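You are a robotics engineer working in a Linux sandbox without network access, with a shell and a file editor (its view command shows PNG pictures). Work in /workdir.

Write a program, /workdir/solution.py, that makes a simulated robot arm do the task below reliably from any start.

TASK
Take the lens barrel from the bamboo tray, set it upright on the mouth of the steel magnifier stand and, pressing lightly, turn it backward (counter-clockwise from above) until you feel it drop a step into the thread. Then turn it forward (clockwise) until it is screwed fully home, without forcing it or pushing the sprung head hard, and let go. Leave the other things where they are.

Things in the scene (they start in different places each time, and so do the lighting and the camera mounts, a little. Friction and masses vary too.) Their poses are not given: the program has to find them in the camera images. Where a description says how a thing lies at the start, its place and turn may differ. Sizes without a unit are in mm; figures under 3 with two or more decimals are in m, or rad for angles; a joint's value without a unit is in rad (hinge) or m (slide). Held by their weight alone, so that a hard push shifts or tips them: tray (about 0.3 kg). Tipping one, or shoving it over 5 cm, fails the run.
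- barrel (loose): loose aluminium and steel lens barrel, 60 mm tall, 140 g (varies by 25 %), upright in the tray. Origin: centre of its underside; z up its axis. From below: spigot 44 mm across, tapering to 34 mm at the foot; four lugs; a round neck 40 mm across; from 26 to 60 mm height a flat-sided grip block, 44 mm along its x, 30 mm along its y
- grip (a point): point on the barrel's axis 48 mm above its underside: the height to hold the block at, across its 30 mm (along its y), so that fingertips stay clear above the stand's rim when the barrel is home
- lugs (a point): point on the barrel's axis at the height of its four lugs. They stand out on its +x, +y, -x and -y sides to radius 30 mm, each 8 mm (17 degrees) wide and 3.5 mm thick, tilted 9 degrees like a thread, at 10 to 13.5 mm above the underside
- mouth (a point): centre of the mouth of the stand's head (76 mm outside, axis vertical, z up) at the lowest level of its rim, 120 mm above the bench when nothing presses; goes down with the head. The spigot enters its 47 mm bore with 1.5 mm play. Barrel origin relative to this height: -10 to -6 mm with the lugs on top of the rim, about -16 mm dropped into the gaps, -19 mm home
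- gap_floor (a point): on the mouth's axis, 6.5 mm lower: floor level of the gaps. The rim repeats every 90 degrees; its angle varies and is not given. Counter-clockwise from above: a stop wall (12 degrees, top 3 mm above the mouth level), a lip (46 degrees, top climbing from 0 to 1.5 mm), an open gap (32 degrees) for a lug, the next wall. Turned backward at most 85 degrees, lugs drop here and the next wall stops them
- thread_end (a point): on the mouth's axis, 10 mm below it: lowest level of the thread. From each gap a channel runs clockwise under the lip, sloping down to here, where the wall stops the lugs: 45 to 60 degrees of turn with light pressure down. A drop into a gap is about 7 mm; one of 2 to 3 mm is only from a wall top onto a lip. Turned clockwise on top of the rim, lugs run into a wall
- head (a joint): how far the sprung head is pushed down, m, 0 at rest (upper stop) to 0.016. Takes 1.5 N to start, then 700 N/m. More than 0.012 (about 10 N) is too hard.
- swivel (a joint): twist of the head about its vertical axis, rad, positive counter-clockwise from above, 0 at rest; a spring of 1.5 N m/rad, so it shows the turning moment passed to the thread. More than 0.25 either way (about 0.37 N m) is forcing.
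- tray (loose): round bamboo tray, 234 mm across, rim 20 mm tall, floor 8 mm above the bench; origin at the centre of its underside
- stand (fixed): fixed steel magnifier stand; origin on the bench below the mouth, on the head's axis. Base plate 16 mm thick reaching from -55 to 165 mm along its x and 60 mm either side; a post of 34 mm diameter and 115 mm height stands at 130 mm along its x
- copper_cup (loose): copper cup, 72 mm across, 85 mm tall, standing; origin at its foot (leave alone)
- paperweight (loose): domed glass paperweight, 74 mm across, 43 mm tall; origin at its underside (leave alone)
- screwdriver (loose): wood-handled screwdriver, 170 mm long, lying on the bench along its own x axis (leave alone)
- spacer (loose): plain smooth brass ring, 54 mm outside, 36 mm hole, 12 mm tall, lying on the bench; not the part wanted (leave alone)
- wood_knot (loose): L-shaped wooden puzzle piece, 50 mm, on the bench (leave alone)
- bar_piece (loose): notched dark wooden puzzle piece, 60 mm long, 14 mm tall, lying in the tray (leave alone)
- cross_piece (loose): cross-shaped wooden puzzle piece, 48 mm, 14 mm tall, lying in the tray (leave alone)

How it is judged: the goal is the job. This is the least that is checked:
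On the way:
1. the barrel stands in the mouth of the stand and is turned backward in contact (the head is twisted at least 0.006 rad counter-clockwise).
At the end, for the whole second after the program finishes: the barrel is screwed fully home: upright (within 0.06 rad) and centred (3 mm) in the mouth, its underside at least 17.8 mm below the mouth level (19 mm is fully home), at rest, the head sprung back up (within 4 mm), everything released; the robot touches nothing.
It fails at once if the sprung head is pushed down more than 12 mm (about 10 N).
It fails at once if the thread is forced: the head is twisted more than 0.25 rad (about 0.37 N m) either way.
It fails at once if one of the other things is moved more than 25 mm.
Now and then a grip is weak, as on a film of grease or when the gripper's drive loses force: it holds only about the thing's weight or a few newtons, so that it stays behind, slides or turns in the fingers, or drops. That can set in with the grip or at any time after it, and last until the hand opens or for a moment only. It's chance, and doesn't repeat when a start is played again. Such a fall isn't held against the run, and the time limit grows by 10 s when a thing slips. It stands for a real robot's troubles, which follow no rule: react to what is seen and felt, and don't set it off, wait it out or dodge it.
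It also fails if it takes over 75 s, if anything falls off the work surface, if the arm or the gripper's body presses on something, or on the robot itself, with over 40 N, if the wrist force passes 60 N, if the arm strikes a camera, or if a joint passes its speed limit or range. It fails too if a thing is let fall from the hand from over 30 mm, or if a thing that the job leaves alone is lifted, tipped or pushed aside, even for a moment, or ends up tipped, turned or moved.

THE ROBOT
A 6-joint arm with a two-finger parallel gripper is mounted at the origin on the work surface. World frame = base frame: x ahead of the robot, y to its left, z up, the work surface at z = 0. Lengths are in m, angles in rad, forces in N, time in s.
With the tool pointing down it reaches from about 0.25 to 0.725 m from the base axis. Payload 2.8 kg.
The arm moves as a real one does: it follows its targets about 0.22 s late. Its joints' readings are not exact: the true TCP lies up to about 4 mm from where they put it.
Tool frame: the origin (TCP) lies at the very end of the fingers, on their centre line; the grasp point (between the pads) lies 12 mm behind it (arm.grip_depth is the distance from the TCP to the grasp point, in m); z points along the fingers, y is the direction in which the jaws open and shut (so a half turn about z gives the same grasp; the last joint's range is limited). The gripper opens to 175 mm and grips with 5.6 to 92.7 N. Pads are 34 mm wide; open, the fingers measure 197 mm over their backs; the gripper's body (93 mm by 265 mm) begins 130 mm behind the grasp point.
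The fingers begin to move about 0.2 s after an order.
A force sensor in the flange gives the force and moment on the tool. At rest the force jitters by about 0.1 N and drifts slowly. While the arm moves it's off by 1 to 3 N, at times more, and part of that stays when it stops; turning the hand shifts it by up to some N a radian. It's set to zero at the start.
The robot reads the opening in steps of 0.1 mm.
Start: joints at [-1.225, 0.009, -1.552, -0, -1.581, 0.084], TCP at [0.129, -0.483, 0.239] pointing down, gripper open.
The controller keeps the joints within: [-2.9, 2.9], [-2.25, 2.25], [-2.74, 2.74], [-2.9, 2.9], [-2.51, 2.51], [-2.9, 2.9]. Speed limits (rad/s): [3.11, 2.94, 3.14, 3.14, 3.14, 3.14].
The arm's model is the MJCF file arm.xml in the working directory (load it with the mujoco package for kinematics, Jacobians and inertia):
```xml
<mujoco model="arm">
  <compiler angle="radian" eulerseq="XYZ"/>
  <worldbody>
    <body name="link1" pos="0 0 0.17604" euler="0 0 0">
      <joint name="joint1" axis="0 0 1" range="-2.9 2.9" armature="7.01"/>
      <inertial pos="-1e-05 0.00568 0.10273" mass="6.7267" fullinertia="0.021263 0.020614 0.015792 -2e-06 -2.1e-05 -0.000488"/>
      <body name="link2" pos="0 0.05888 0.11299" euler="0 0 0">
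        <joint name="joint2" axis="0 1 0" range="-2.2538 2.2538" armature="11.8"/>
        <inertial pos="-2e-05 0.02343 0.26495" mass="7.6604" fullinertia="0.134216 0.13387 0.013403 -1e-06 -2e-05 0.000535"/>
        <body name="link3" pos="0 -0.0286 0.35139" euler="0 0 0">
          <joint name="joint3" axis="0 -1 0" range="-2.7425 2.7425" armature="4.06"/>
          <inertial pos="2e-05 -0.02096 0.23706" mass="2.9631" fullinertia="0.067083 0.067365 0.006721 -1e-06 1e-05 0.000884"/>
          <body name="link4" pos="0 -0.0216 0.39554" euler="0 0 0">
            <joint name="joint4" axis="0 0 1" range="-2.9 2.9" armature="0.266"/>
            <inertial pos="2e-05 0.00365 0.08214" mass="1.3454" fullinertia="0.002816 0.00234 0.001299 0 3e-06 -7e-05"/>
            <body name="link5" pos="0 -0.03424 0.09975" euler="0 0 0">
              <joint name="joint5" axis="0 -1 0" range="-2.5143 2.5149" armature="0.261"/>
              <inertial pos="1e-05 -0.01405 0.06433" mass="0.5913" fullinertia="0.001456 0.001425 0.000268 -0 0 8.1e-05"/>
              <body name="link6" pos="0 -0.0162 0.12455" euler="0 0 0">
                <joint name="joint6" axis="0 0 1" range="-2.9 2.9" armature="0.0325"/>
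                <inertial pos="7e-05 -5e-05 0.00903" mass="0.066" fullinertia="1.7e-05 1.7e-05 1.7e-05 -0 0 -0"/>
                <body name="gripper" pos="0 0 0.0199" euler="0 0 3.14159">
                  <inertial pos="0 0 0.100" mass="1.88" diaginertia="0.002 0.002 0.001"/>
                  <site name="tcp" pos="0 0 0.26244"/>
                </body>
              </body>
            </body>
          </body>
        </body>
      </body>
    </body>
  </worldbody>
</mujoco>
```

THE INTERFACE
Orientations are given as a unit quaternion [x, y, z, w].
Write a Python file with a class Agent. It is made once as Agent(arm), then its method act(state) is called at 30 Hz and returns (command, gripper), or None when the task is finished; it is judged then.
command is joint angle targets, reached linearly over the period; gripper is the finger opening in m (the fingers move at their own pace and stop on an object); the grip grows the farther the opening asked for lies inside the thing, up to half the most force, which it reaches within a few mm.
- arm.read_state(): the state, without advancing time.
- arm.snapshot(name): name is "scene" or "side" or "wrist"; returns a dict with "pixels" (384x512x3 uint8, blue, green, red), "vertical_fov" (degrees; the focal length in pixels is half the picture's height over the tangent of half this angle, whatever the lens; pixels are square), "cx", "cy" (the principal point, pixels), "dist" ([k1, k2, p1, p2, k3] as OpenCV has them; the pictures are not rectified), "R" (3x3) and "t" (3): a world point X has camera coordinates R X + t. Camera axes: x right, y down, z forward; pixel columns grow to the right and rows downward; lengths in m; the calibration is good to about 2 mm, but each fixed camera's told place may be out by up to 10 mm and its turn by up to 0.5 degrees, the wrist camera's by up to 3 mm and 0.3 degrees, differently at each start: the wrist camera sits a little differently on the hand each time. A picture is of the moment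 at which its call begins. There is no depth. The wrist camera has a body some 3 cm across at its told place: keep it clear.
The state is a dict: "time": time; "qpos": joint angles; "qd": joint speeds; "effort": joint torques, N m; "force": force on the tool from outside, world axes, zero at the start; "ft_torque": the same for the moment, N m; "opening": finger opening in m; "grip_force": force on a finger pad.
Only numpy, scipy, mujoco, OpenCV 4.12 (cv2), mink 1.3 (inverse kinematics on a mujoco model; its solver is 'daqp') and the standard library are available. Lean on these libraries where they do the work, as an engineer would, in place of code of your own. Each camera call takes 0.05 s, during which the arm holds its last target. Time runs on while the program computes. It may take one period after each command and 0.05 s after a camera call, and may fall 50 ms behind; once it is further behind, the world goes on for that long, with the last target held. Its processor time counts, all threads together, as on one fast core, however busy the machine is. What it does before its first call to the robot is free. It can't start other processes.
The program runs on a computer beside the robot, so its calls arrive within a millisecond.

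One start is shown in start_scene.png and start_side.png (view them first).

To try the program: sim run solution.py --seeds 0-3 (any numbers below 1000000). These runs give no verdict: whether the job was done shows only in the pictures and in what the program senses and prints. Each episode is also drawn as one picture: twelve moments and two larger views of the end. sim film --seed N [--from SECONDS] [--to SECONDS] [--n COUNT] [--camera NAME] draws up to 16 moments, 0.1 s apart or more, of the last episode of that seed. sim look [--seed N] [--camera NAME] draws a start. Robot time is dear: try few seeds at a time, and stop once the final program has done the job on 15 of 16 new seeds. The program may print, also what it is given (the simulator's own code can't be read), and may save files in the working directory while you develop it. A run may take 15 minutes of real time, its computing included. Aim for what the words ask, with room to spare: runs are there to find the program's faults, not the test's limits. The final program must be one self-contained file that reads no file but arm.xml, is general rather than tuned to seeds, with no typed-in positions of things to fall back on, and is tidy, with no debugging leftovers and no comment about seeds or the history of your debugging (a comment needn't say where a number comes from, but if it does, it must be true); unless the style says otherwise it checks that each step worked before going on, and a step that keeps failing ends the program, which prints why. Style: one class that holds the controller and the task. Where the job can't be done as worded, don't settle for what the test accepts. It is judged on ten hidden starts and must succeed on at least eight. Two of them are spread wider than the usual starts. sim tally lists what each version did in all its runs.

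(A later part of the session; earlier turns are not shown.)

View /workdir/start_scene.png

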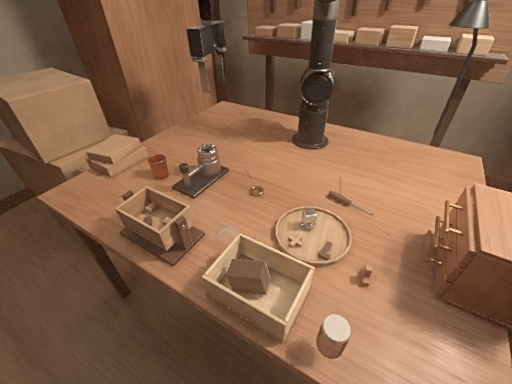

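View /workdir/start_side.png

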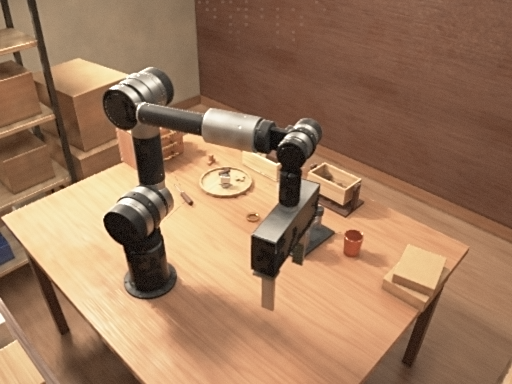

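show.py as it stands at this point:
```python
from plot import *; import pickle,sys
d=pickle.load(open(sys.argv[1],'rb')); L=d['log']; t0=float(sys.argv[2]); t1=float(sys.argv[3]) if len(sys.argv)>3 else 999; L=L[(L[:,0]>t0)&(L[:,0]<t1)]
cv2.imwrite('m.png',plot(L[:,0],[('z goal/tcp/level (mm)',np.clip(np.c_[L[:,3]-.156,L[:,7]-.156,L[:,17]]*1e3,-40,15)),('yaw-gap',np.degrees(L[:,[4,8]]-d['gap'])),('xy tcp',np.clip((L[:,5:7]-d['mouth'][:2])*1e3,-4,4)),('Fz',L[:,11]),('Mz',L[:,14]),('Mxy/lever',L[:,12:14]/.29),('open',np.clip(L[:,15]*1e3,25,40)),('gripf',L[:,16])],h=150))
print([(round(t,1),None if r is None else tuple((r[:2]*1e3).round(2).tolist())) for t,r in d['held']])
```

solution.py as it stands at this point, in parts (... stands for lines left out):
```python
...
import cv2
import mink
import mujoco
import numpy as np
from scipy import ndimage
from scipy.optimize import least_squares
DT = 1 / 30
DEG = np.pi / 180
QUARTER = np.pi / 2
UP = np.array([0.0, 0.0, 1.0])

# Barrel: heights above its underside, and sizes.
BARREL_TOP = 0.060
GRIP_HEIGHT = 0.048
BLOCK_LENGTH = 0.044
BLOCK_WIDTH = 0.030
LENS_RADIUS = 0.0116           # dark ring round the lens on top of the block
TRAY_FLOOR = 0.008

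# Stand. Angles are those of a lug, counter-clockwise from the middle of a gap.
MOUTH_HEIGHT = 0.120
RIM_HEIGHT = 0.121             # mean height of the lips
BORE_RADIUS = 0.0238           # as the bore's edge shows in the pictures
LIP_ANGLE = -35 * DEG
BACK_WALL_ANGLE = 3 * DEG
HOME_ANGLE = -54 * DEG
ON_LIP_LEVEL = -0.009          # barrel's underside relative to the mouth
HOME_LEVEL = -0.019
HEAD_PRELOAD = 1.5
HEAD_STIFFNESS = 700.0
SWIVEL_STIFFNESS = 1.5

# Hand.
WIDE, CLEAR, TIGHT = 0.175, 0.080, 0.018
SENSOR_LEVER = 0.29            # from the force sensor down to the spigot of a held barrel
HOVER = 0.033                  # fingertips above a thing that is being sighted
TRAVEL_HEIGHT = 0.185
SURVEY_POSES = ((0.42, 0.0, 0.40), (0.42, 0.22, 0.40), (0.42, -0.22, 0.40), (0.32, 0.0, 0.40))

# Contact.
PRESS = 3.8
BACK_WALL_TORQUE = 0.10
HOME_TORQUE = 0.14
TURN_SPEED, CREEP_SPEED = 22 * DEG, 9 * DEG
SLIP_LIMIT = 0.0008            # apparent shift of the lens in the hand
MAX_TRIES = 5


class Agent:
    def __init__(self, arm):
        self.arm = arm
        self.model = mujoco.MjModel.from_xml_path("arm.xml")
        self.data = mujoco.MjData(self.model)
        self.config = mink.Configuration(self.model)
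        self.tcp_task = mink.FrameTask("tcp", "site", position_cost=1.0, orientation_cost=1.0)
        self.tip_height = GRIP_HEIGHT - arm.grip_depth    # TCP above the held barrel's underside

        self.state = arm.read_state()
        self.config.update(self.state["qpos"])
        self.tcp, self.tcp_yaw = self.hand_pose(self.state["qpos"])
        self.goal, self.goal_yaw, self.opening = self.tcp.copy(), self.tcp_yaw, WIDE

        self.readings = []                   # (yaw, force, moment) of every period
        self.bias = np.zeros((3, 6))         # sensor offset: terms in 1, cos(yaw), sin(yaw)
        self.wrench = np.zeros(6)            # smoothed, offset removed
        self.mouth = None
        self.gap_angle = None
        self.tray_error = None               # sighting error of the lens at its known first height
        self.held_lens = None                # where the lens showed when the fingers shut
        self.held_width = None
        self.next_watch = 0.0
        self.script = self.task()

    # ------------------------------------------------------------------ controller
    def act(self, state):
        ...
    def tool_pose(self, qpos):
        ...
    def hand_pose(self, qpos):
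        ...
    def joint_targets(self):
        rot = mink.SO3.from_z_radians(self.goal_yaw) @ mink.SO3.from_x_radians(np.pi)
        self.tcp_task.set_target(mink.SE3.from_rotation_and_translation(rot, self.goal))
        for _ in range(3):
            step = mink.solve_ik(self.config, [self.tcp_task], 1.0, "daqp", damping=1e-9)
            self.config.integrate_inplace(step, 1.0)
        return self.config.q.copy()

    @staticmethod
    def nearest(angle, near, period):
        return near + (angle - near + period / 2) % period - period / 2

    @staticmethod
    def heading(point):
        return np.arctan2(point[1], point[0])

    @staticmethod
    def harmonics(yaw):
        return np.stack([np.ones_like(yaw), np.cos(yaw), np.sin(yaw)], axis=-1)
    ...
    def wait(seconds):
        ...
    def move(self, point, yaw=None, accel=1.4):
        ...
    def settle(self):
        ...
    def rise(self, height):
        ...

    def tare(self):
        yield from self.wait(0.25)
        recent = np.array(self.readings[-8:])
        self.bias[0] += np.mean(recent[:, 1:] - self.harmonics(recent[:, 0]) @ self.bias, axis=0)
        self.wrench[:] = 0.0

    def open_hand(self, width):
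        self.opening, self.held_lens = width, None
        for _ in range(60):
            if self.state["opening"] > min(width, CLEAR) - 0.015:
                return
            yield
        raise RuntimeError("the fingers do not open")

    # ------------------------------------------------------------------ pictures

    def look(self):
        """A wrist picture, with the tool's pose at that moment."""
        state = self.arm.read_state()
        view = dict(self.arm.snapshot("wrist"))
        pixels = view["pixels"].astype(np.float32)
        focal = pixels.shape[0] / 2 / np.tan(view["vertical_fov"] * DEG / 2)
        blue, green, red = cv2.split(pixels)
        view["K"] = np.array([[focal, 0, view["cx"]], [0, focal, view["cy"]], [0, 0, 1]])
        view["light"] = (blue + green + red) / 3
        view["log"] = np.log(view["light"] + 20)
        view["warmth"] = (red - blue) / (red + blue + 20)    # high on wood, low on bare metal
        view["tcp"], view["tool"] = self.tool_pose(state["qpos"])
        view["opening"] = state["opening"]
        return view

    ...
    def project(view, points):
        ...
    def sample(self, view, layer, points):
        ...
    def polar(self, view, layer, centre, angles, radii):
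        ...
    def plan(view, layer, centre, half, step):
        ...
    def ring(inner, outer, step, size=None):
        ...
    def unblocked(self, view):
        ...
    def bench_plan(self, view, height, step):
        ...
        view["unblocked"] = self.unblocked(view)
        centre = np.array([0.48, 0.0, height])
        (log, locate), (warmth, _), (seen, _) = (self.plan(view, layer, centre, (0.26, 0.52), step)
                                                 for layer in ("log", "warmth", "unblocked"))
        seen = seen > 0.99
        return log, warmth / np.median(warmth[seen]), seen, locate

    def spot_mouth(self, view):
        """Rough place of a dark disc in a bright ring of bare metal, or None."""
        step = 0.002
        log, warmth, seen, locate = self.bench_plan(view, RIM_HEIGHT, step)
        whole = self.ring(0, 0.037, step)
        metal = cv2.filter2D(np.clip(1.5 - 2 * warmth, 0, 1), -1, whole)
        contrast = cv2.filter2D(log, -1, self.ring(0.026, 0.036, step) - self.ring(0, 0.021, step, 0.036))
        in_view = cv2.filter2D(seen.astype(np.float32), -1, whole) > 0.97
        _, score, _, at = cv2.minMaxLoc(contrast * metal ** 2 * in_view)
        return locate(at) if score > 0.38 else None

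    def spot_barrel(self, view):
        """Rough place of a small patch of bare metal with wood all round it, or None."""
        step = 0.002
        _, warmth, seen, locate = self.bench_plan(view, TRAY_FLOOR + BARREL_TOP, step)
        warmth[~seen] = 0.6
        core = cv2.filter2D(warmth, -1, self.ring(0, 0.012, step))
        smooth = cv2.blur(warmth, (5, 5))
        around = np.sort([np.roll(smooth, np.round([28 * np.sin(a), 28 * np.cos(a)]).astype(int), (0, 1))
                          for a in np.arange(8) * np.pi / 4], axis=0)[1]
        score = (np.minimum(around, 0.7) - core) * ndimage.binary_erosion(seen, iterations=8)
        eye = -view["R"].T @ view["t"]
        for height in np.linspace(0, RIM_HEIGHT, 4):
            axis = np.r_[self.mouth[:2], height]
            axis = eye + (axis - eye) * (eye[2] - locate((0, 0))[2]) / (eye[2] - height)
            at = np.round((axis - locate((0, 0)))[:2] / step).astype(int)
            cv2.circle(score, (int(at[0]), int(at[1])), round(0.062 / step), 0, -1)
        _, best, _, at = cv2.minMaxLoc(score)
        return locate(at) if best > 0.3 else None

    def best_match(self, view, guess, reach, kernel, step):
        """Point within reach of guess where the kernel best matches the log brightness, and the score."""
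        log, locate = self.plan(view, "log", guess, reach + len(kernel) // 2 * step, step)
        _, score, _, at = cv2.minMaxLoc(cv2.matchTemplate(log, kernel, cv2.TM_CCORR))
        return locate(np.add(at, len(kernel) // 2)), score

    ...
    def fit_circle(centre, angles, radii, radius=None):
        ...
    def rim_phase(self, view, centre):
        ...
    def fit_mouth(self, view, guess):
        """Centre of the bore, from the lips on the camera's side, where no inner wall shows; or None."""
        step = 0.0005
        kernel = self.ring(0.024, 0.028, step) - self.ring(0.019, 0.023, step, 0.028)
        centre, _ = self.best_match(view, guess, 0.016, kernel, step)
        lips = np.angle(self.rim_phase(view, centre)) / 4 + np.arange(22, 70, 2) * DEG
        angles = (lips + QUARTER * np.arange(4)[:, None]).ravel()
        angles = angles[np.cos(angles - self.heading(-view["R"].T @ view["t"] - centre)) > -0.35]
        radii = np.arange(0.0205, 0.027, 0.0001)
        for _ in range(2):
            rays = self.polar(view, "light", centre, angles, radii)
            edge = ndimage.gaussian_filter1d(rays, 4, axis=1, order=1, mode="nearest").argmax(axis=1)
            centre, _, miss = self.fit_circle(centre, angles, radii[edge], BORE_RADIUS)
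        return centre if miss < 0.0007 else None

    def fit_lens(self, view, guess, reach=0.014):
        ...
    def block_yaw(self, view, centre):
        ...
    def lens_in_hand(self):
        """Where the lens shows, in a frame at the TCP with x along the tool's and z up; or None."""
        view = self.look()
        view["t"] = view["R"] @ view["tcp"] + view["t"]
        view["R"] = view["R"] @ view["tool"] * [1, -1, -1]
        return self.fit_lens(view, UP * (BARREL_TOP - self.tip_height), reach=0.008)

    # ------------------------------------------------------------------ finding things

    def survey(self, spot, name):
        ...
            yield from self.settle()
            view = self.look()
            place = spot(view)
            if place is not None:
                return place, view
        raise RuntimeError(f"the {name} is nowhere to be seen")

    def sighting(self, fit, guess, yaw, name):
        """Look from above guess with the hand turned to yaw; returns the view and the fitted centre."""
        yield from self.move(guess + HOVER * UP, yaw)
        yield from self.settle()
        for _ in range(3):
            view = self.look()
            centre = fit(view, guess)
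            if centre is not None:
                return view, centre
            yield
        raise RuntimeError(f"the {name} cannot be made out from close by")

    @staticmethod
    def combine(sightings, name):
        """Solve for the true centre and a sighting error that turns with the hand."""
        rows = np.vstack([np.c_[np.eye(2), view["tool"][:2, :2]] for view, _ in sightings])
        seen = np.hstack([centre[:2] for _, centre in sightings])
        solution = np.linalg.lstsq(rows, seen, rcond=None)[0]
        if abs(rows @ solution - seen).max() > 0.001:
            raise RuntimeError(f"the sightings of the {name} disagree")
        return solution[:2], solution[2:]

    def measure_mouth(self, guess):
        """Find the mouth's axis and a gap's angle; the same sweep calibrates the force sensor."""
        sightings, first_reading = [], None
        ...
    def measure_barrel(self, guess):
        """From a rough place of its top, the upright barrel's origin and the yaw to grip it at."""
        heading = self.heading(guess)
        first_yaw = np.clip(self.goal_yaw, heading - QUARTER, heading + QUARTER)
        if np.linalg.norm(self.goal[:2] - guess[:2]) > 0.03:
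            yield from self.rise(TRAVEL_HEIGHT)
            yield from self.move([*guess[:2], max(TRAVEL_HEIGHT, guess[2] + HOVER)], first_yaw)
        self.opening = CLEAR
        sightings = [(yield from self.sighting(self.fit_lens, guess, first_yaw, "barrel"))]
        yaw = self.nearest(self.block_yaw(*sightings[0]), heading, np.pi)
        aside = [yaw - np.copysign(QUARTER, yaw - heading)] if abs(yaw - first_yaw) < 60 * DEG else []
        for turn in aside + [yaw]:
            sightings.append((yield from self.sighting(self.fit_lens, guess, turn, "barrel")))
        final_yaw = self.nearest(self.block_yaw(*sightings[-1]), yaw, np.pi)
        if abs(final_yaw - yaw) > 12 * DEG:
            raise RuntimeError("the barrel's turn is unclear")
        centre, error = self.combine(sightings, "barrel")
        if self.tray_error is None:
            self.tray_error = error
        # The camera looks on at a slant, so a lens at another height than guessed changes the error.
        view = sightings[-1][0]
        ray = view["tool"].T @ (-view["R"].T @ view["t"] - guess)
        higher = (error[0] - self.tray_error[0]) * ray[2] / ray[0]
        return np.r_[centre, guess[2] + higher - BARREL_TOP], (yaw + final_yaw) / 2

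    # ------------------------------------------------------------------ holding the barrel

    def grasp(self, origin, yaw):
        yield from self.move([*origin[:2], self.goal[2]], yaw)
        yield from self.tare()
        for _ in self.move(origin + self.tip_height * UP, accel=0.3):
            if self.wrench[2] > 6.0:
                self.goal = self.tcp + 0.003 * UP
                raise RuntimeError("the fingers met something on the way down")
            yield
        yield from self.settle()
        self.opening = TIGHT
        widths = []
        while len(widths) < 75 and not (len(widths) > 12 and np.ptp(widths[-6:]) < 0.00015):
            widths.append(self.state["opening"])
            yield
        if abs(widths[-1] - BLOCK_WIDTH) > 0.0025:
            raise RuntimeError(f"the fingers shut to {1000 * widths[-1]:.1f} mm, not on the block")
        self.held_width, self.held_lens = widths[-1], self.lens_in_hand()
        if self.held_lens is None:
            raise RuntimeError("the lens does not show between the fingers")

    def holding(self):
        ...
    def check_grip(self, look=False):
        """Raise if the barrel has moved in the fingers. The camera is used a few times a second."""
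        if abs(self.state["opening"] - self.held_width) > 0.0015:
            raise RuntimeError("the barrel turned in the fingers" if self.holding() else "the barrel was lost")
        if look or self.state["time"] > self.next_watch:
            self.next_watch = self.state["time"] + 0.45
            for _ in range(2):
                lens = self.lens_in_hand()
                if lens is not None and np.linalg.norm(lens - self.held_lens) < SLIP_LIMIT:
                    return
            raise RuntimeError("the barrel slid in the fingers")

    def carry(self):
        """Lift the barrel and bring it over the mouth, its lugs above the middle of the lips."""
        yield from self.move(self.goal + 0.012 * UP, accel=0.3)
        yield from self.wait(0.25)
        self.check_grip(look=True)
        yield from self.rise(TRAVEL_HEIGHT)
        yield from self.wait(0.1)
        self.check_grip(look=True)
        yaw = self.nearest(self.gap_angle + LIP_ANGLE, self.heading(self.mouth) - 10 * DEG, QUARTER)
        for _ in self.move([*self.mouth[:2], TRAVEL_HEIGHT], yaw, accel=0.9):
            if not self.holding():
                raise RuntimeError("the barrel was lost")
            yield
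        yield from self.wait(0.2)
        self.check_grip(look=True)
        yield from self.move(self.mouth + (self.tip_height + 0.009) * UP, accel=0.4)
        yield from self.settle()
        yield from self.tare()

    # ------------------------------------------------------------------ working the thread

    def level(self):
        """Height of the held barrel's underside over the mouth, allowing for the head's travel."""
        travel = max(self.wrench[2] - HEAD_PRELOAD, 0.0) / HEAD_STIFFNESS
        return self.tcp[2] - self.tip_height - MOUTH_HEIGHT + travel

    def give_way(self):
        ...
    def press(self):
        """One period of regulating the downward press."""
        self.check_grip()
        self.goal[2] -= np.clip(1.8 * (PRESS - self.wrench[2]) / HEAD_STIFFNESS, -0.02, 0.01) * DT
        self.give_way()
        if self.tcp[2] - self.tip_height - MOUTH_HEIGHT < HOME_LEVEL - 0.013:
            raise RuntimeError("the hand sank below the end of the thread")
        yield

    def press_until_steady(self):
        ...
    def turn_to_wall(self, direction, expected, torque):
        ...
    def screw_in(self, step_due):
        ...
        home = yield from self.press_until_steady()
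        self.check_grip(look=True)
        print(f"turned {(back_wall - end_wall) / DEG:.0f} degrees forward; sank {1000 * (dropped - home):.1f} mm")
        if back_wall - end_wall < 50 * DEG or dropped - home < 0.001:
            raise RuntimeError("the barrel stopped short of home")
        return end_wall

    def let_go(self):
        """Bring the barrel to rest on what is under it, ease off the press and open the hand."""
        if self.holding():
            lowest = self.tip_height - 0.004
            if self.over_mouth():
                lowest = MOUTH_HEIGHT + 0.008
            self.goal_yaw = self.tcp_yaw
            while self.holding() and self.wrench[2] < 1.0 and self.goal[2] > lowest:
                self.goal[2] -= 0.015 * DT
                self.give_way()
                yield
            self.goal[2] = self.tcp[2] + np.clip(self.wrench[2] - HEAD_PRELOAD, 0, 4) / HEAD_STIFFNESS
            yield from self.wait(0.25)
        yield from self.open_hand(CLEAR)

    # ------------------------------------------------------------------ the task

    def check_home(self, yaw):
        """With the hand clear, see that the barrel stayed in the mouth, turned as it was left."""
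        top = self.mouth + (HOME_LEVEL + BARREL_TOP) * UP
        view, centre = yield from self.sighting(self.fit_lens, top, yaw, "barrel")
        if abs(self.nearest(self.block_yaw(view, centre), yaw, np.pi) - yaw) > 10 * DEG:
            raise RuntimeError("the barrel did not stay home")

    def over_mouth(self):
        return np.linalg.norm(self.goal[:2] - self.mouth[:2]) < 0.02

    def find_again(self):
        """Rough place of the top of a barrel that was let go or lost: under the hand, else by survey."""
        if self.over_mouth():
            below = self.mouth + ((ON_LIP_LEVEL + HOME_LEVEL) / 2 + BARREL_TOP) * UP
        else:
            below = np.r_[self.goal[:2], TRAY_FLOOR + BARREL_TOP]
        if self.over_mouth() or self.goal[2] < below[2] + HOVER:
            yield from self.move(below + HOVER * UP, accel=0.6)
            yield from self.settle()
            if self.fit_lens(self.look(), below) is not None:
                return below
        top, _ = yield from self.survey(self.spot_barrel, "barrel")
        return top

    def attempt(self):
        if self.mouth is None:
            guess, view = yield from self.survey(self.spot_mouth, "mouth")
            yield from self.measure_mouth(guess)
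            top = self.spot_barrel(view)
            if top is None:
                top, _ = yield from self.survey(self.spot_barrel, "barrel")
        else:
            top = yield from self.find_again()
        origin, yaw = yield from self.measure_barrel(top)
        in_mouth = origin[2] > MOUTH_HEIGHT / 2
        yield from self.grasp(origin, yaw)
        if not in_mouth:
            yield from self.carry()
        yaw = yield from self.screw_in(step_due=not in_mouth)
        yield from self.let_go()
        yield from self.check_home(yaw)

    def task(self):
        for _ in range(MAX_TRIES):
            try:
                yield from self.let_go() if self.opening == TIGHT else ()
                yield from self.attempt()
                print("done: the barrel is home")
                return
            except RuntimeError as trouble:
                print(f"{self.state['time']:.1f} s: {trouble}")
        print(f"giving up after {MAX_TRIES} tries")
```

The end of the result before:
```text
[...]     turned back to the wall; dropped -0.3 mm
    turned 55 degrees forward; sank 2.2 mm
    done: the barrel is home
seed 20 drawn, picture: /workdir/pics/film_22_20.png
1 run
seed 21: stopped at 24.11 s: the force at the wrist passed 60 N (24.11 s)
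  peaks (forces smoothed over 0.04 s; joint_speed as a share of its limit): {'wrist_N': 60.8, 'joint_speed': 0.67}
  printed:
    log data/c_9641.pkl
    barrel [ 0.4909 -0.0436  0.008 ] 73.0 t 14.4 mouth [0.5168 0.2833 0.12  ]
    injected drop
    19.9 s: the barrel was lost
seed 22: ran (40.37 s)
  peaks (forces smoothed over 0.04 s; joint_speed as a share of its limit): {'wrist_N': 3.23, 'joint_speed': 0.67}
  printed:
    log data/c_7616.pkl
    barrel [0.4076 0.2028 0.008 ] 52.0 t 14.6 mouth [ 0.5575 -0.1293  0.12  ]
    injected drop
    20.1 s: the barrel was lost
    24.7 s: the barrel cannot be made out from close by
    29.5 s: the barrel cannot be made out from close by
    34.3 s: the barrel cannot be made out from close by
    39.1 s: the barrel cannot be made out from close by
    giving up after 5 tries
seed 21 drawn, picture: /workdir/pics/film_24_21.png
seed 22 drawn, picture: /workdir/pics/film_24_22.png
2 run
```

```bash
cd /workdir; python show.py data/c_7572.pkl 23 56; sim film --seed 21 --from 19.3 --to 24.2 --n 16 --camera scene; python - <<'E'
import cv2,numpy as np,pickle
d=pickle.load(open('data/c_7572.pkl','rb')); sh=[s for s in d['shots'] if 24<s['time']<53]; print([round(s['time'],1) for s in sh])
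im=[cv2.resize(s['pixels'][130:280,181:331],None,fx=1.5,fy=1.5) for s in sh]; im+=[im[0]*0]*(-len(im)%7)
a=np.vstack([np.hstack(im[i:i+7]) for i in range(0,len(im),7)])
r=[]
for f,i in (('c_9641',-1),('c_7616',-1),('c_7616',-4)):
    d=pickle.load(open(f'data/{f}.pkl','rb')) if f!='c_9641' else None
    r.append(d['shots'][i]['pixels'] if d else np.zeros((384,512,3),np.uint8))
r=np.hstack(r); cv2.imwrite('z.png',np.vstack([a[:,:1536],r]))
E
```

View /workdir/m.png

View /workdir/z.png

View /workdir/pics/film_24_21.png

```text
[(15.6, (-2.26, -1.49)), (16.4, (-2.26, -1.5)), (17.4, (-2.27, -1.47)), (19.2, (-2.39, -1.4)), (20.4, (-2.4, -1.39)), (20.9, (-2.4, -1.38)), (21.3, (-2.41, -1.38)), (21.8, (-2.39, -1.37)), (22.3, (-2.4, -1.38)), (22.8, (-2.42, -1.39)), (23.3, (-2.4, -1.38)), (23.8, (-2.41, -1.35)), (32.5, (-2.29, -1.32)), (32.5, (-2.3, -1.32)), (32.9, (-2.31, -1.32)), (33.4, (-2.59, -1.4)), (33.9, (-3.11, -1.42)), (33.9, (-3.14, -1.43)), (42.4, (-2.11, -1.34)), (42.4, (-2.1, -1.34)), (42.9, (-2.58, -1.43)), (43.4, (-3.87, -1.6)), (43.4, (-4.04, -1.58)), (52.3, (-2.07, -1.33)), (52.3, (-2.06, -1.34)), (52.8, (-2.07, -1.35)), (53.3, (-2.07, -1.33)), (53.8, (-2.07, -1.34)), (54.2, (-2.06, -1.33)), (54.7, (-2.09, -1.33)), (55.2, (-2.06, -1.36)), (55.7, (-2.07, -1.32)), (56.2, (-2.01, -1.36)), (56.6, (-2.02, -1.36)), (57.1, (-2.02, -1.35)), (57.6, (-2.06, -1.33)), (58.1, (-2.04, -1.33)), (66.9, (-2.27, -1.36)), (66.9, (-2.25, -1.36)), (67.4, (-2.25, -1.37)), (67.9, (-2.26, -1.38)), (68.3, (-2.27, -1.36)), (68.8, (-2.25, -1.33)), (69.3, (-2.24, -1.36)), (69.8, (-2.22, -1.38)), (70.3, (-2.22, -1.36)), (70.8, (-2.21, -1.39)), (71.2, (-2.22, -1.36)), (71.7, (-2.24, -1.38)), (72.2, (-2.23, -1.36)), (72.7, (-2.28, -1.36)), (73.2, (-2.25, -1.36)), (73.7, (-2.25, -1.38)), (74.2, (-2.23, -1.37)), (74.6, (-2.23, -1.35)), (75.1, (-2.23, -1.34)), (75.6, (-2.2, -1.37)), (76.0, (-2.22, -1.33))]
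picture: /workdir/pics/part_0_21.png
[25.9, 26.4, 28.2, 30.0, 32.5, 32.5, 32.9, 33.4, 33.9, 33.9, 35.8, 36.4, 38.2, 39.9, 42.4, 42.4, 42.9, 43.4, 43.4, 45.8, 46.3, 48.1, 49.8, 52.3, 52.3, 52.8]
```

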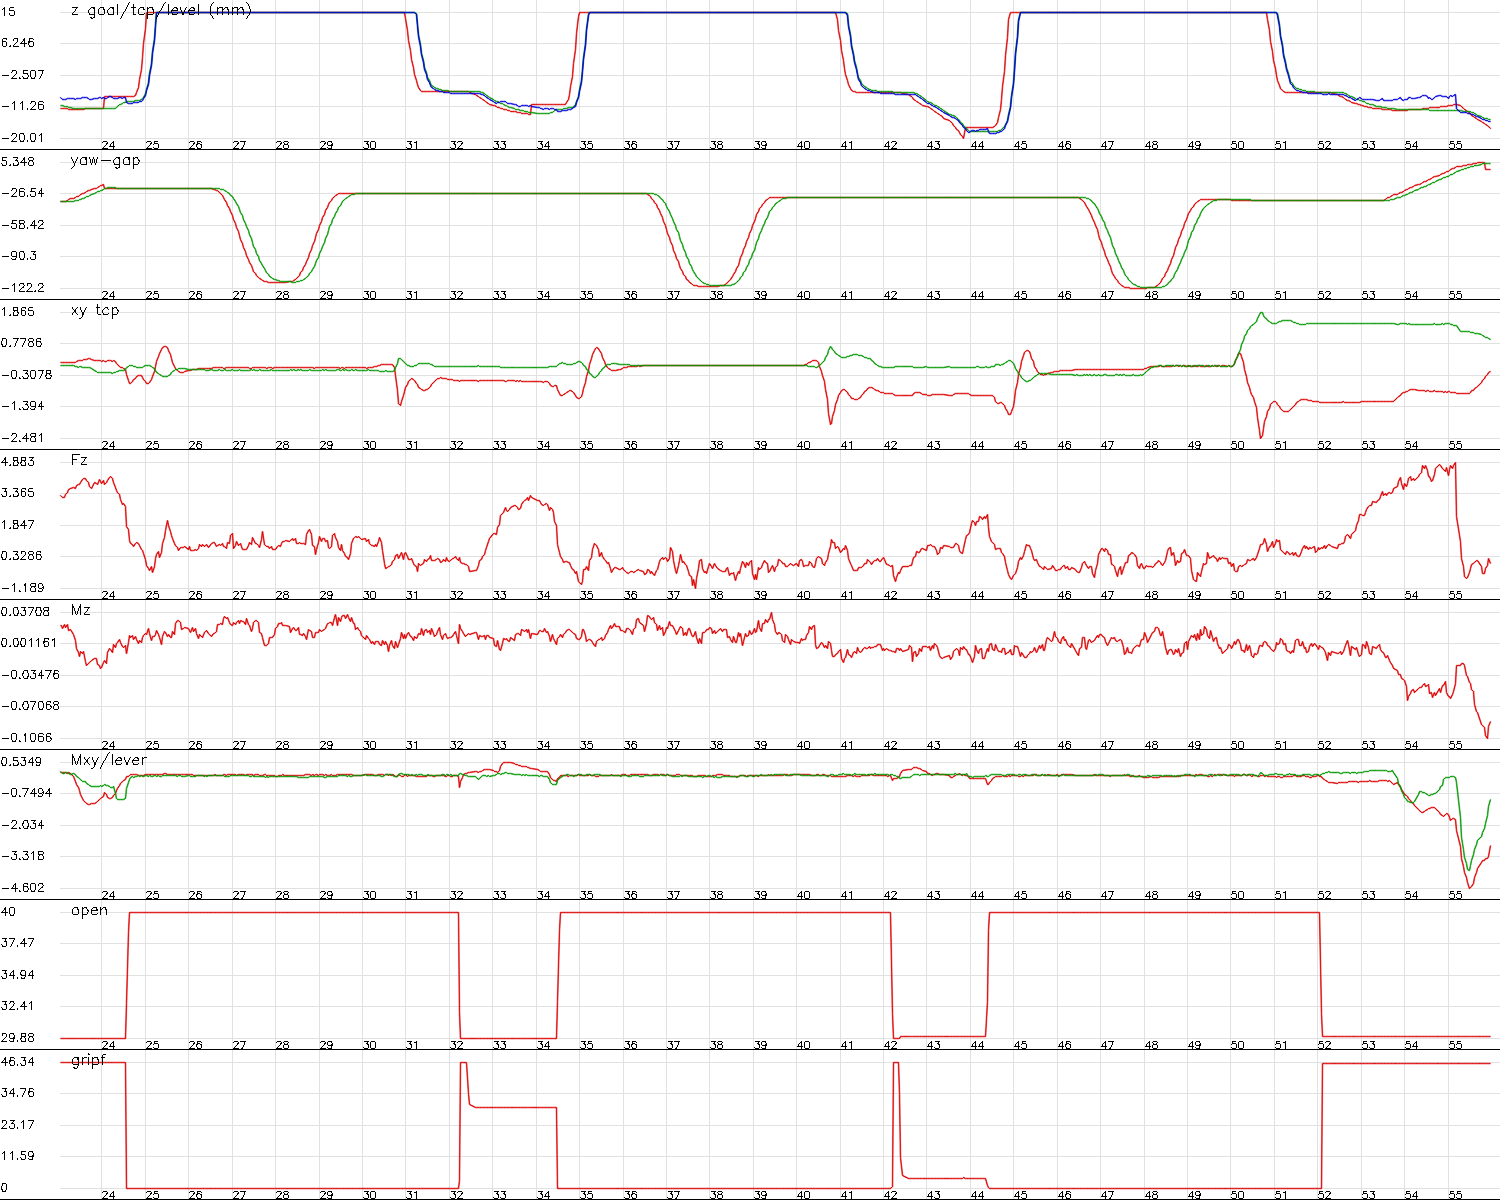

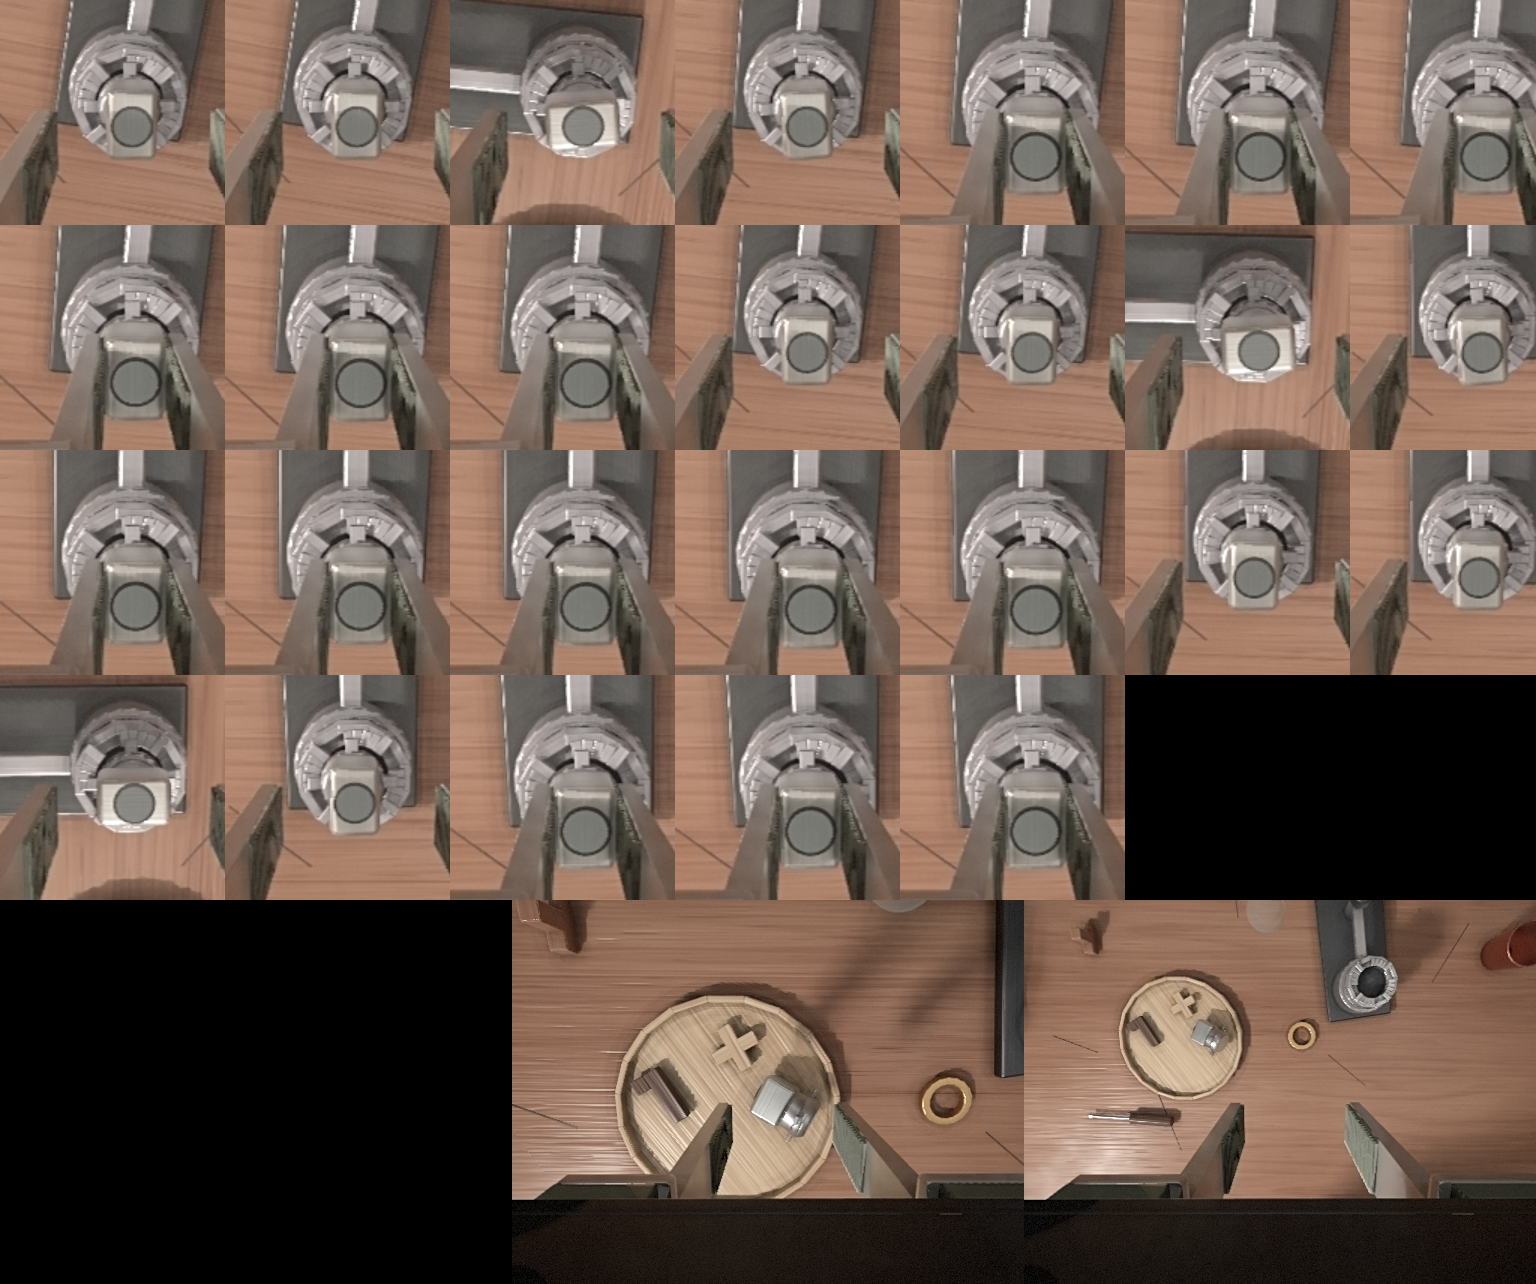

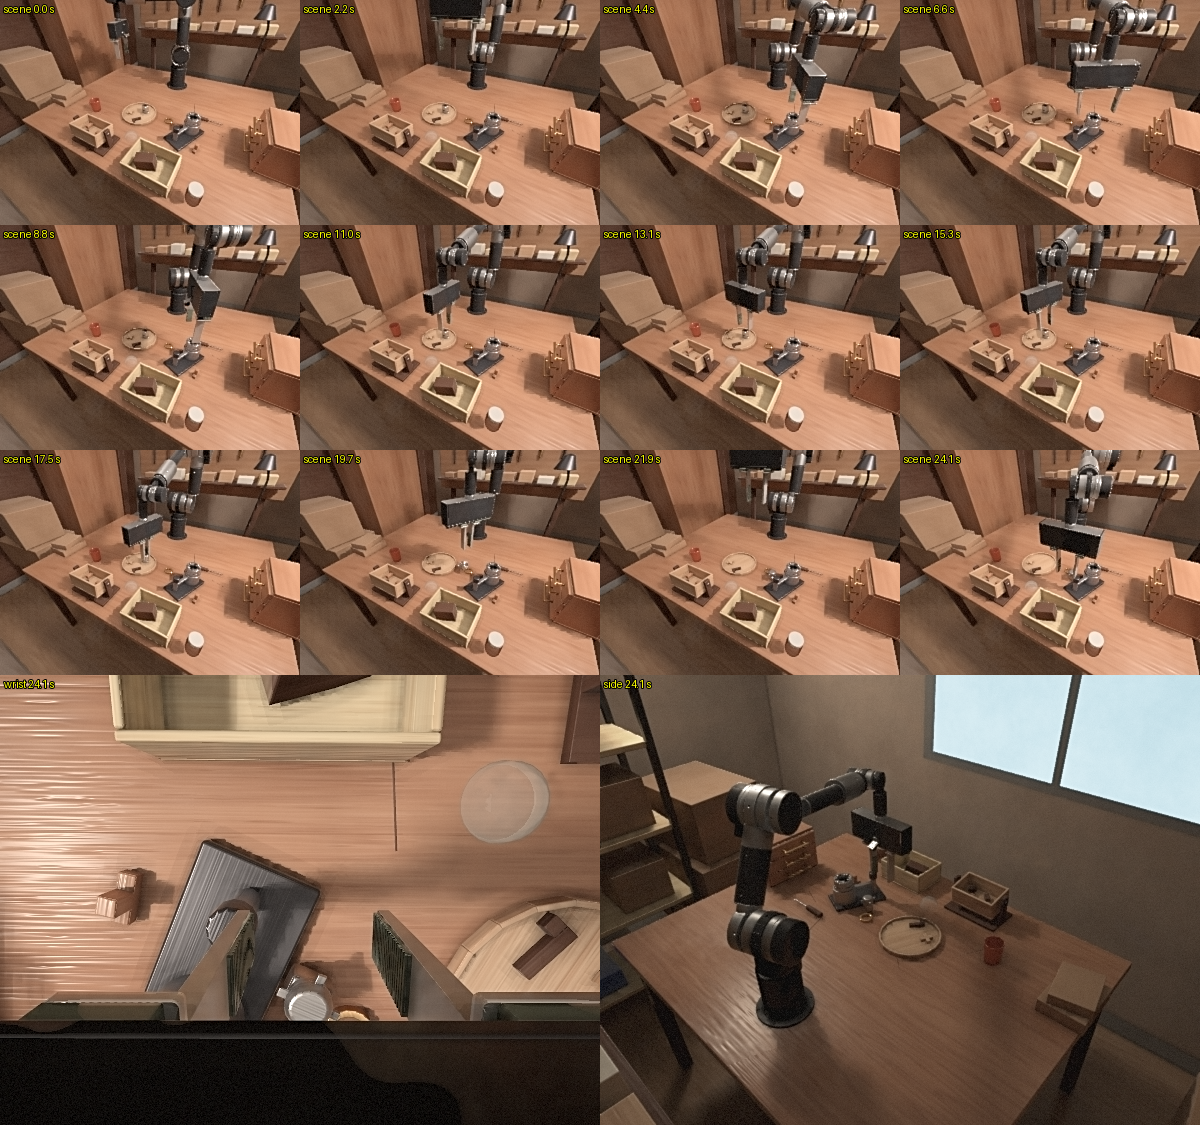

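```bash
cd /workdir; python - <<'E'
s=open('solution.py').read()
def rep(a,b):
    global s
    assert s.count(a)==1,(s.count(a),a); s=s.replace(a,b)
def between(a,b,new):
    global s
    i=s.index(a); j=s.index(b,i) if b else len(s); s=s[:i]+new+s[j:]
rep("TRAY_FLOOR = 0.008\n","BARREL_WEIGHT = 1.4\nTRAY_FLOOR = 0.008\n")
rep("HEAD_PRELOAD = 1.5\n","STAND_REACH = 0.21             # this near the mouth, open fingers could meet the stand's post\nHEAD_PRELOAD = 1.5\n")
rep("WIDE, CLEAR, TIGHT = 0.175, 0.080, 0.018","WIDE, CLEAR, TIGHT = 0.175, 0.070, 0.018\nFIRM_GRIP = 35.0               # a sound grip reads about 46 N")
rep("SURVEY_POSES = ((0.42, 0.0, 0.40), (0.42, 0.22, 0.40), (0.42, -0.22, 0.40), (0.32, 0.0, 0.40))",
"SURVEY_POSES = ((0.42, 0.0, 0.40), (0.50, 0.18, 0.40), (0.50, -0.18, 0.40),\n                (0.32, -0.20, 0.40), (0.32, 0.20, 0.40))")
rep("MAX_TRIES = 5","MAX_TRIES = 8")
between("        self.mouth = None\n","        self.next_watch",'''        self.mouth = None
        self.gap_angle = None
        self.rejected = []                   # survey finds that did not stand a closer look
        self.tray_error = None               # sighting error of the lens at its known first height
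        self.rest = None                     # origin of the barrel where it stood or is to stand next
        self.centred_lens = None             # where the lens shows in a well placed grip
        self.held_lens = None                # where it showed when the fingers last shut
        self.held_width = None
''')
between("    def open_hand","    # ------------------------------------------------------------------ pictures",'''    def open_hand(self):
        self.opening = CLEAR
        for _ in range(60):
            if self.state["opening"] > CLEAR - 0.005:
                return
            yield
        raise RuntimeError("the fingers do not open")

''')
rep('''    def spot_mouth(self, view):''','''    def best_place(self, score, locate, least):
        """Place of the highest score that has not been rejected before; None if it is below least."""
        corner = locate((0, 0))
        step = locate((1, 0))[0] - corner[0]
        for place in self.rejected:
            cv2.circle(score, [int(v) for v in (place - corner)[:2] / step], round(0.025 / step), 0, -1)
        _, best, _, at = cv2.minMaxLoc(score)
        return locate(at) if best > least else None

    def spot_mouth(self, view):''')
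rep('''        _, score, _, at = cv2.minMaxLoc(contrast * metal ** 2 * in_view)
        return locate(at) if score > 0.38 else None
''','''        return self.best_place(contrast * metal ** 2 * in_view, locate, 0.33)
''')
between("        eye = -view[\"R\"].T @ view[\"t\"]\n        for height","    def best_match",'''        corner = locate((0, 0))
        for height in np.linspace(0, RIM_HEIGHT, 4):    # leave out the stand's column and head
            ray = np.r_[self.mouth[:2], height] - view["eye"]
            shown = view["eye"] + ray * (corner[2] - view["eye"][2]) / ray[2]
            cv2.circle(score, [int(v) for v in (shown - corner)[:2] / step], round(0.062 / step), 0, -1)
        return self.best_place(score, locate, 0.3)

''')
rep('''        view["tcp"], view["tool"] =''','''        view["eye"] = -view["R"].T @ view["t"]
        view["tcp"], view["tool"] =''')
rep('''self.heading(-view["R"].T @ view["t"] - centre)''','''self.heading(view["eye"] - centre)''')
rep('''        ray = view["tool"].T @ (-view["R"].T @ view["t"] - guess)''','''        ray = view["tool"].T @ (view["eye"] - guess)''')
rep('''        view["R"] = view["R"] @ view["tool"] * [1, -1, -1]
        return self.fit_lens(view, UP * (BARREL_TOP - self.tip_height), reach=0.008)''','''        view["R"] = view["R"] @ view["tool"] * [1, -1, -1]
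        top = UP * (BARREL_TOP - self.tip_height)
        ray = -view["R"].T @ view["t"] - top
        self.slant = ray[0] / ray[2]
        return self.fit_lens(view, top, reach=0.010)''')
rep("        self.held_width = None\n","        self.held_width = None\n        self.slant = None                    # how far the held lens seems to shift as it sinks by 1\n")
between("    def sighting(","    @staticmethod\n    def combine",'''    def sighting(self, fit, guess, yaw, name):
        """Look from above guess with the hand turned to yaw; returns the view and the fitted centre."""
        height = guess[2] + HOVER
        if self.mouth is not None and self.from_mouth(guess) < STAND_REACH:
            height = max(height, RIM_HEIGHT + HOVER)
        yield from self.move([*guess[:2], height], yaw)
        yield from self.settle()
        for _ in range(3):
            view = self.look()
            centre = fit(view, guess)
            if centre is not None:
                return view, centre
            yield
        self.rejected.append(guess)
        raise RuntimeError(f"no {name} can be made out from close by")

    def from_mouth(self, point):
        return np.linalg.norm(point[:2] - self.mouth[:2])

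''')
rep('''self.sighting(self.fit_lens, guess, first_yaw, "barrel")''','''self.sighting(self.fit_lens, guess, first_yaw, "upright barrel")''')
rep('''self.sighting(self.fit_lens, guess, turn, "barrel")''','''self.sighting(self.fit_lens, guess, turn, "upright barrel")''')
between("    def grasp(","    # ------------------------------------------------------------------ working the thread",'''    def lower_onto(self, origin):
        """Bring the open fingers down beside the block."""
        yield from self.tare()
        for _ in self.move(origin + self.tip_height * UP, accel=0.3):
            if self.wrench[2] > 6.0:
                self.goal = self.tcp + 0.003 * UP
                raise RuntimeError("the fingers met something on the way down")
            yield
        yield from self.settle()

    def shut_hand(self):
        yield from self.tare()
        self.bias[0, 2] -= BARREL_WEIGHT    # from here on the vertical force is that on the barrel's seat
        self.opening = TIGHT
        widths = []
        while len(widths) < 75 and not (len(widths) > 12 and np.ptp(widths[-5:]) < 0.00015):
            widths.append(self.state["opening"])
            yield
        if abs(widths[-1] - BLOCK_WIDTH) > 0.0025:
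            raise RuntimeError(f"the fingers shut to {1000 * widths[-1]:.1f} mm, not on the block")
        self.held_width, self.held_lens = widths[-1], self.lens_in_hand()
        if self.held_lens is None:
            raise RuntimeError("the lens does not show between the fingers")

    def grasp(self, top):
        """Measure the barrel whose top is roughly at top, and take hold of it."""
        origin, yaw = yield from self.measure_barrel(top)
        if self.from_mouth(origin) < 0.004:
            origin[:2] = self.mouth[:2]
        yield from self.move([*origin[:2], self.goal[2]], yaw)
        yield from self.lower_onto(origin)
        self.centred_lens = None
        self.rest = origin
        yield from self.shut_hand()
        self.centred_lens = self.held_lens

    def grasp_again(self):
        """Take a new hold of the barrel that was just set down between the fingers."""
        yield from self.lower_onto(self.rest)
        lens = self.lens_in_hand()
        if lens is None:
            raise RuntimeError("the barrel no longer stands between the fingers")
        if not self.in_mouth():
            self.rest = self.rest + mink.SO3.from_z_radians(self.tcp_yaw).apply(lens - self.centred_lens)
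            yield from self.move(self.rest + self.tip_height * UP)
        yield from self.shut_hand()

    def in_mouth(self):
        return self.from_mouth(self.rest) < 0.004

    def holding(self):
        return self.opening == TIGHT and self.state["opening"] > BLOCK_WIDTH - 0.005

    def feel_grip(self):
        if not self.holding():
            raise RuntimeError("the barrel was lost")
        if abs(self.state["opening"] - self.held_width) > 0.0015:
            raise RuntimeError("the barrel turned in the fingers")
        if self.state["grip_force"] < FIRM_GRIP:
            raise RuntimeError("the grip went weak")

    def see_grip(self):
        self.feel_grip()
        self.next_watch = self.state["time"] + 0.45
        for _ in range(2):
            lens = self.lens_in_hand()
            if lens is not None and np.linalg.norm(lens - self.held_lens) < SLIP_LIMIT:
                return
        raise RuntimeError("the barrel slid in the fingers")

    def lift(self, height, accel):
        for _ in self.move([*self.goal[:2], height], accel=accel):
            self.feel_grip()
            yield
        yield from self.wait(0.2)
        self.see_grip()

    def carry(self):
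        """Lift the barrel and bring it over the mouth, its lugs above the middle of the lips."""
        yield from self.lift(self.goal[2] + 0.012, accel=0.3)
        yield from self.lift(max(TRAVEL_HEIGHT, self.goal[2]), accel=0.8)
        # Once under way, the mouth is the place to set the barrel down, even from a failing grip.
        self.rest = self.mouth + ON_LIP_LEVEL * UP
        yaw = self.nearest(self.gap_angle + LIP_ANGLE, self.heading(self.mouth) - 10 * DEG, QUARTER)
        for _ in self.move([*self.mouth[:2], self.goal[2]], yaw, accel=0.9):
            if not self.holding():
                raise RuntimeError("the barrel was lost")
            yield
        yield from self.wait(0.2)
        self.see_grip()
        yield from self.move(self.mouth + (self.tip_height + 0.009) * UP, accel=0.4)
        yield from self.settle()
        yield from self.tare()

    def set_down(self):
        """Lower the barrel to its resting place, allowing for how far it has slid in the fingers."""
        self.goal_yaw = self.tcp_yaw
        yield from self.wait(0.1)
        lens = self.lens_in_hand()
        most = BARREL_TOP - self.tip_height
        slid = most if lens is None else np.clip((lens[0] - self.centred_lens[0]) / self.slant, 0.0, most)
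        touch = self.rest[2] + self.tip_height + slid
        if self.goal[2] > touch + 0.004:
            yield from self.move([*self.goal[:2], touch + 0.004], accel=0.6)
            yield from self.wait(0.2)
        lowest = touch - (most if lens is None else 0.001)
        while self.holding() and self.wrench[2] < BARREL_WEIGHT and self.goal[2] > lowest:
            self.goal[2] -= 0.007 * DT
            self.give_way()
            yield

    def let_go(self):
        """Ease off the press and open the hand."""
        self.goal[2] = self.tcp[2] + np.clip(self.wrench[2] - HEAD_PRELOAD, 0, 4) / HEAD_STIFFNESS
        yield from self.wait(0.25)
        yield from self.open_hand()

''')
rep("        self.check_grip()\n",'''        if self.state["time"] > self.next_watch:
            self.see_grip()
            self.rest[2] = MOUTH_HEIGHT + np.clip(self.level(), HOME_LEVEL, ON_LIP_LEVEL)
        self.feel_grip()
''')
rep("        self.check_grip(look=True)\n        print","        self.see_grip()\n        print")
between("    def let_go(self):\n        \"\"\"Bring",None,'''    # ------------------------------------------------------------------ the task

    def check_home(self, yaw):
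        """With the hand clear, see that the barrel stayed in the mouth, turned as it was left."""
        top = self.mouth + (HOME_LEVEL + BARREL_TOP) * UP
        view, centre = yield from self.sighting(self.fit_lens, top, yaw, "barrel in the mouth")
        if abs(self.nearest(self.block_yaw(view, centre), yaw, np.pi) - yaw) > 15 * DEG:
            raise RuntimeError("the barrel did not stay home")

    def find_barrel(self):
        """Rough place of the barrel's top: where it last stood if the hand is there and sees it, else by survey."""
        if self.rest is not None and np.linalg.norm(self.goal[:2] - self.rest[:2]) < 0.02:
            top = self.rest + BARREL_TOP * UP
            yield from self.move([*top[:2], max(self.goal[2], top[2] + HOVER)], accel=0.6)
            yield from self.settle()
            lens = self.fit_lens(self.look(), top)
            if lens is not None:
                return lens
        top, _ = yield from self.survey(self.spot_barrel, "upright barrel")
        return top

    def take_barrel(self):
        """Get a fresh hold of the barrel, from whatever state the last try left."""
        if self.holding() and self.centred_lens is not None:
            yield from self.set_down()
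            if self.holding():
                yield from self.let_go()
                yield from self.grasp_again()
                return
        if self.opening == TIGHT:
            yield from self.open_hand()
        top = None
        if self.mouth is None:
            guess, view = yield from self.survey(self.spot_mouth, "mouth")
            yield from self.measure_mouth(guess)
            top = self.spot_barrel(view)
        if top is None:
            top = yield from self.find_barrel()
        yield from self.grasp(top)

    def task(self):
        for _ in range(MAX_TRIES):
            try:
                yield from self.take_barrel()
                fresh = not self.in_mouth()
                if fresh:
                    yield from self.carry()
                yaw = yield from self.screw_in(step_due=fresh)
                yield from self.let_go()
                yield from self.check_home(yaw)
                print("done: the barrel is home")
                return
            except RuntimeError as trouble:
                reason = trouble
                print(f"{self.state['time']:.1f} s: {reason}")
        print(f"giving up after {MAX_TRIES} tries: {reason}")
        if self.holding() and self.centred_lens is not None:
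            yield from self.set_down()
        if self.opening == TIGHT:
            self.opening = CLEAR
            yield from self.wait(0.6)
        yield from self.rise(TRAVEL_HEIGHT)
''')
open('solution.py','w').write(s)
E
cat > off.py <<'E'
import pickle,glob,numpy as np,cv2,solution as S,sys
np.set_printoptions(precision=3,suppress=True,linewidth=200)
class Arm:
    grip_depth=.012
    def read_state(s): return dict(qpos=np.array([-1.225,.009,-1.552,0,-1.581,.084]),opening=s.c['opening'] if hasattr(s,'c') else .175)
    def snapshot(s,n): return s.c
arm=Arm(); A=S.Agent(arm)
def view(c):
    arm.c=c; v=A.look(); v['tcp'],v['tool']=c['tcp'],c['tool']; return v
out=[]
def bp(score,locate,least):
    _,b,_,at=cv2.minMaxLoc(score); s2=score.copy(); cv2.circle(s2,at,20,0,-1); out.append((round(b,2),round(float(s2.max()),2))); return locate(at)
A.best_place=bp
bm=A.best_match; sc=[]
def bm2(*a):
    r=bm(*a); sc.append(r[1]); return r
A.best_match=bm2
fc=A.fit_circle; ms=[]
def fc2(*a):
    r=fc(*a); ms.append(r[1:]); return r
A.fit_circle=fc2
for f in sorted(glob.glob(sys.argv[1])):
    d=pickle.load(open(f,'rb')); A.mouth=d['mouth']; out.clear(); v=view(d['shots'][0]); m=A.spot_mouth(v); b=A.spot_barrel(v)
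    mm=[]
    for c in d['shots'][1:4]: A.fit_mouth(view(c),m); mm.append(ms[-1][1]*1e3)
    v=view(d['shots'][4]); l=A.fit_lens(v,b); s0=sc[-1]
    v=view(d['shots'][-1]); top=A.mouth+[0,0,.041]; l2=A.fit_lens(v,top); y=np.arctan2(v['tool'][1,0],v['tool'][0,0])
    print(f[5:11],m[:2],b[:2],out,'m err',(m-A.mouth)[:2]*1e3,'b err',None if l is None else (l-b)[:2]*1e3,'miss %.2f'%max(mm),'lens %.2f %.2f'%(s0,sc[-1]),np.array(ms[-1])*1e3,None if l2 is None else 'yaw %.1f'%np.degrees(A.nearest(A.block_yaw(v,l2),y,np.pi)-y))
E
python off.py 'data/[abc]_*'
```

```text
a_2979 [ 0.446 -0.114] [0.488 0.274] [(0.56, 0.17), (0.51, 0.14)] m err [-1.745  4.382] b err [-0.977 -5.106] miss 0.11 lens 0.37 0.30 [11.719  0.111] yaw -0.2
a_7738 [0.48  0.262] [ 0.45  -0.122] [(1.04, 0.29), (0.52, 0.31)] m err [-2.604  3.535] b err [ 2.44  -7.111] miss 0.12 lens 0.40 0.58 [11.631  0.057] yaw -1.3
b_0151 [ 0.438 -0.1  ] [0.406 0.246] [(0.6, 0.2), (0.48, 0.11)] m err [-2.573  1.558] b err [-6.656  2.09 ] miss 0.13 lens 0.40 0.38 [11.618  0.108] yaw 1.9
b_1758 [0.564 0.32 ] [ 0.554 -0.184] [(1.16, 0.19), (0.59, 0.31)] m err [3.517 2.996] b err [ 3.59  -7.122] miss 0.22 lens 0.49 0.58 [11.741  0.066] yaw -0.6
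b_2168 [ 0.54  -0.106] [0.508 0.27 ] [(1.08, 0.31), (0.57, 0.18)] m err [1.544 1.256] b err [-6.151 -5.871] miss 0.09 lens 0.49 0.53 [11.623  0.103] yaw -1.1
b_2986 [ 0.5   -0.188] [0.458 0.054] [(0.51, 0.17), (0.41, 0.09)] m err [-2.324  2.59 ] b err [  4.541 -10.916] miss 0.10 lens 0.34 0.33 [11.617  0.135] yaw -3.9
b_3311 [0.512 0.256] [ 0.5   -0.204] [(1.05, 0.28), (0.51, 0.34)] m err [-0.506  4.783] b err [  0.208 -11.002] miss 0.10 lens 0.36 0.49 [11.564  0.125] yaw 8.0
b_4527 [0.532 0.326] [ 0.478 -0.28 ] [(0.69, 0.22), (0.52, 0.34)] m err [1.501 5.657] b err [-2.104 -5.116] miss 0.19 lens 0.35 0.26 [11.795  0.17 ] yaw -1.6
b_5034 [0.498 0.228] [ 0.47  -0.164] [(1.2, 0.26), (0.51, 0.17)] m err [-1.889 -2.086] b err [ 2.563 -3.316] miss 0.11 lens 0.45 0.67 [11.582  0.046] yaw 0.5
b_7750 [ 0.52  -0.054] [0.562 0.23 ] [(0.73, 0.22), (0.55, 0.09)] m err [ 2.074 -2.406] b err [-4.965 -7.234] miss 0.15 lens 0.35 0.36 [11.63   0.126] yaw -0.8
c_7572 [ 0.484 -0.196] [0.44  0.072] [(0.86, 0.27), (0.47, 0.09)] m err [-2.964  1.564] b err [ 2.901 -8.56 ] miss 0.19 lens 0.31 0.42 [11.646  0.11 ] yaw -1.7
c_7616 [ 0.554 -0.128] [0.406 0.202] [(0.92, 0.22), (0.57, 0.14)] m err [-3.498  1.28 ] b err [ 3.012 -1.189] miss 0.18 lens 0.44 0.00 [11.549  0.664] None
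```

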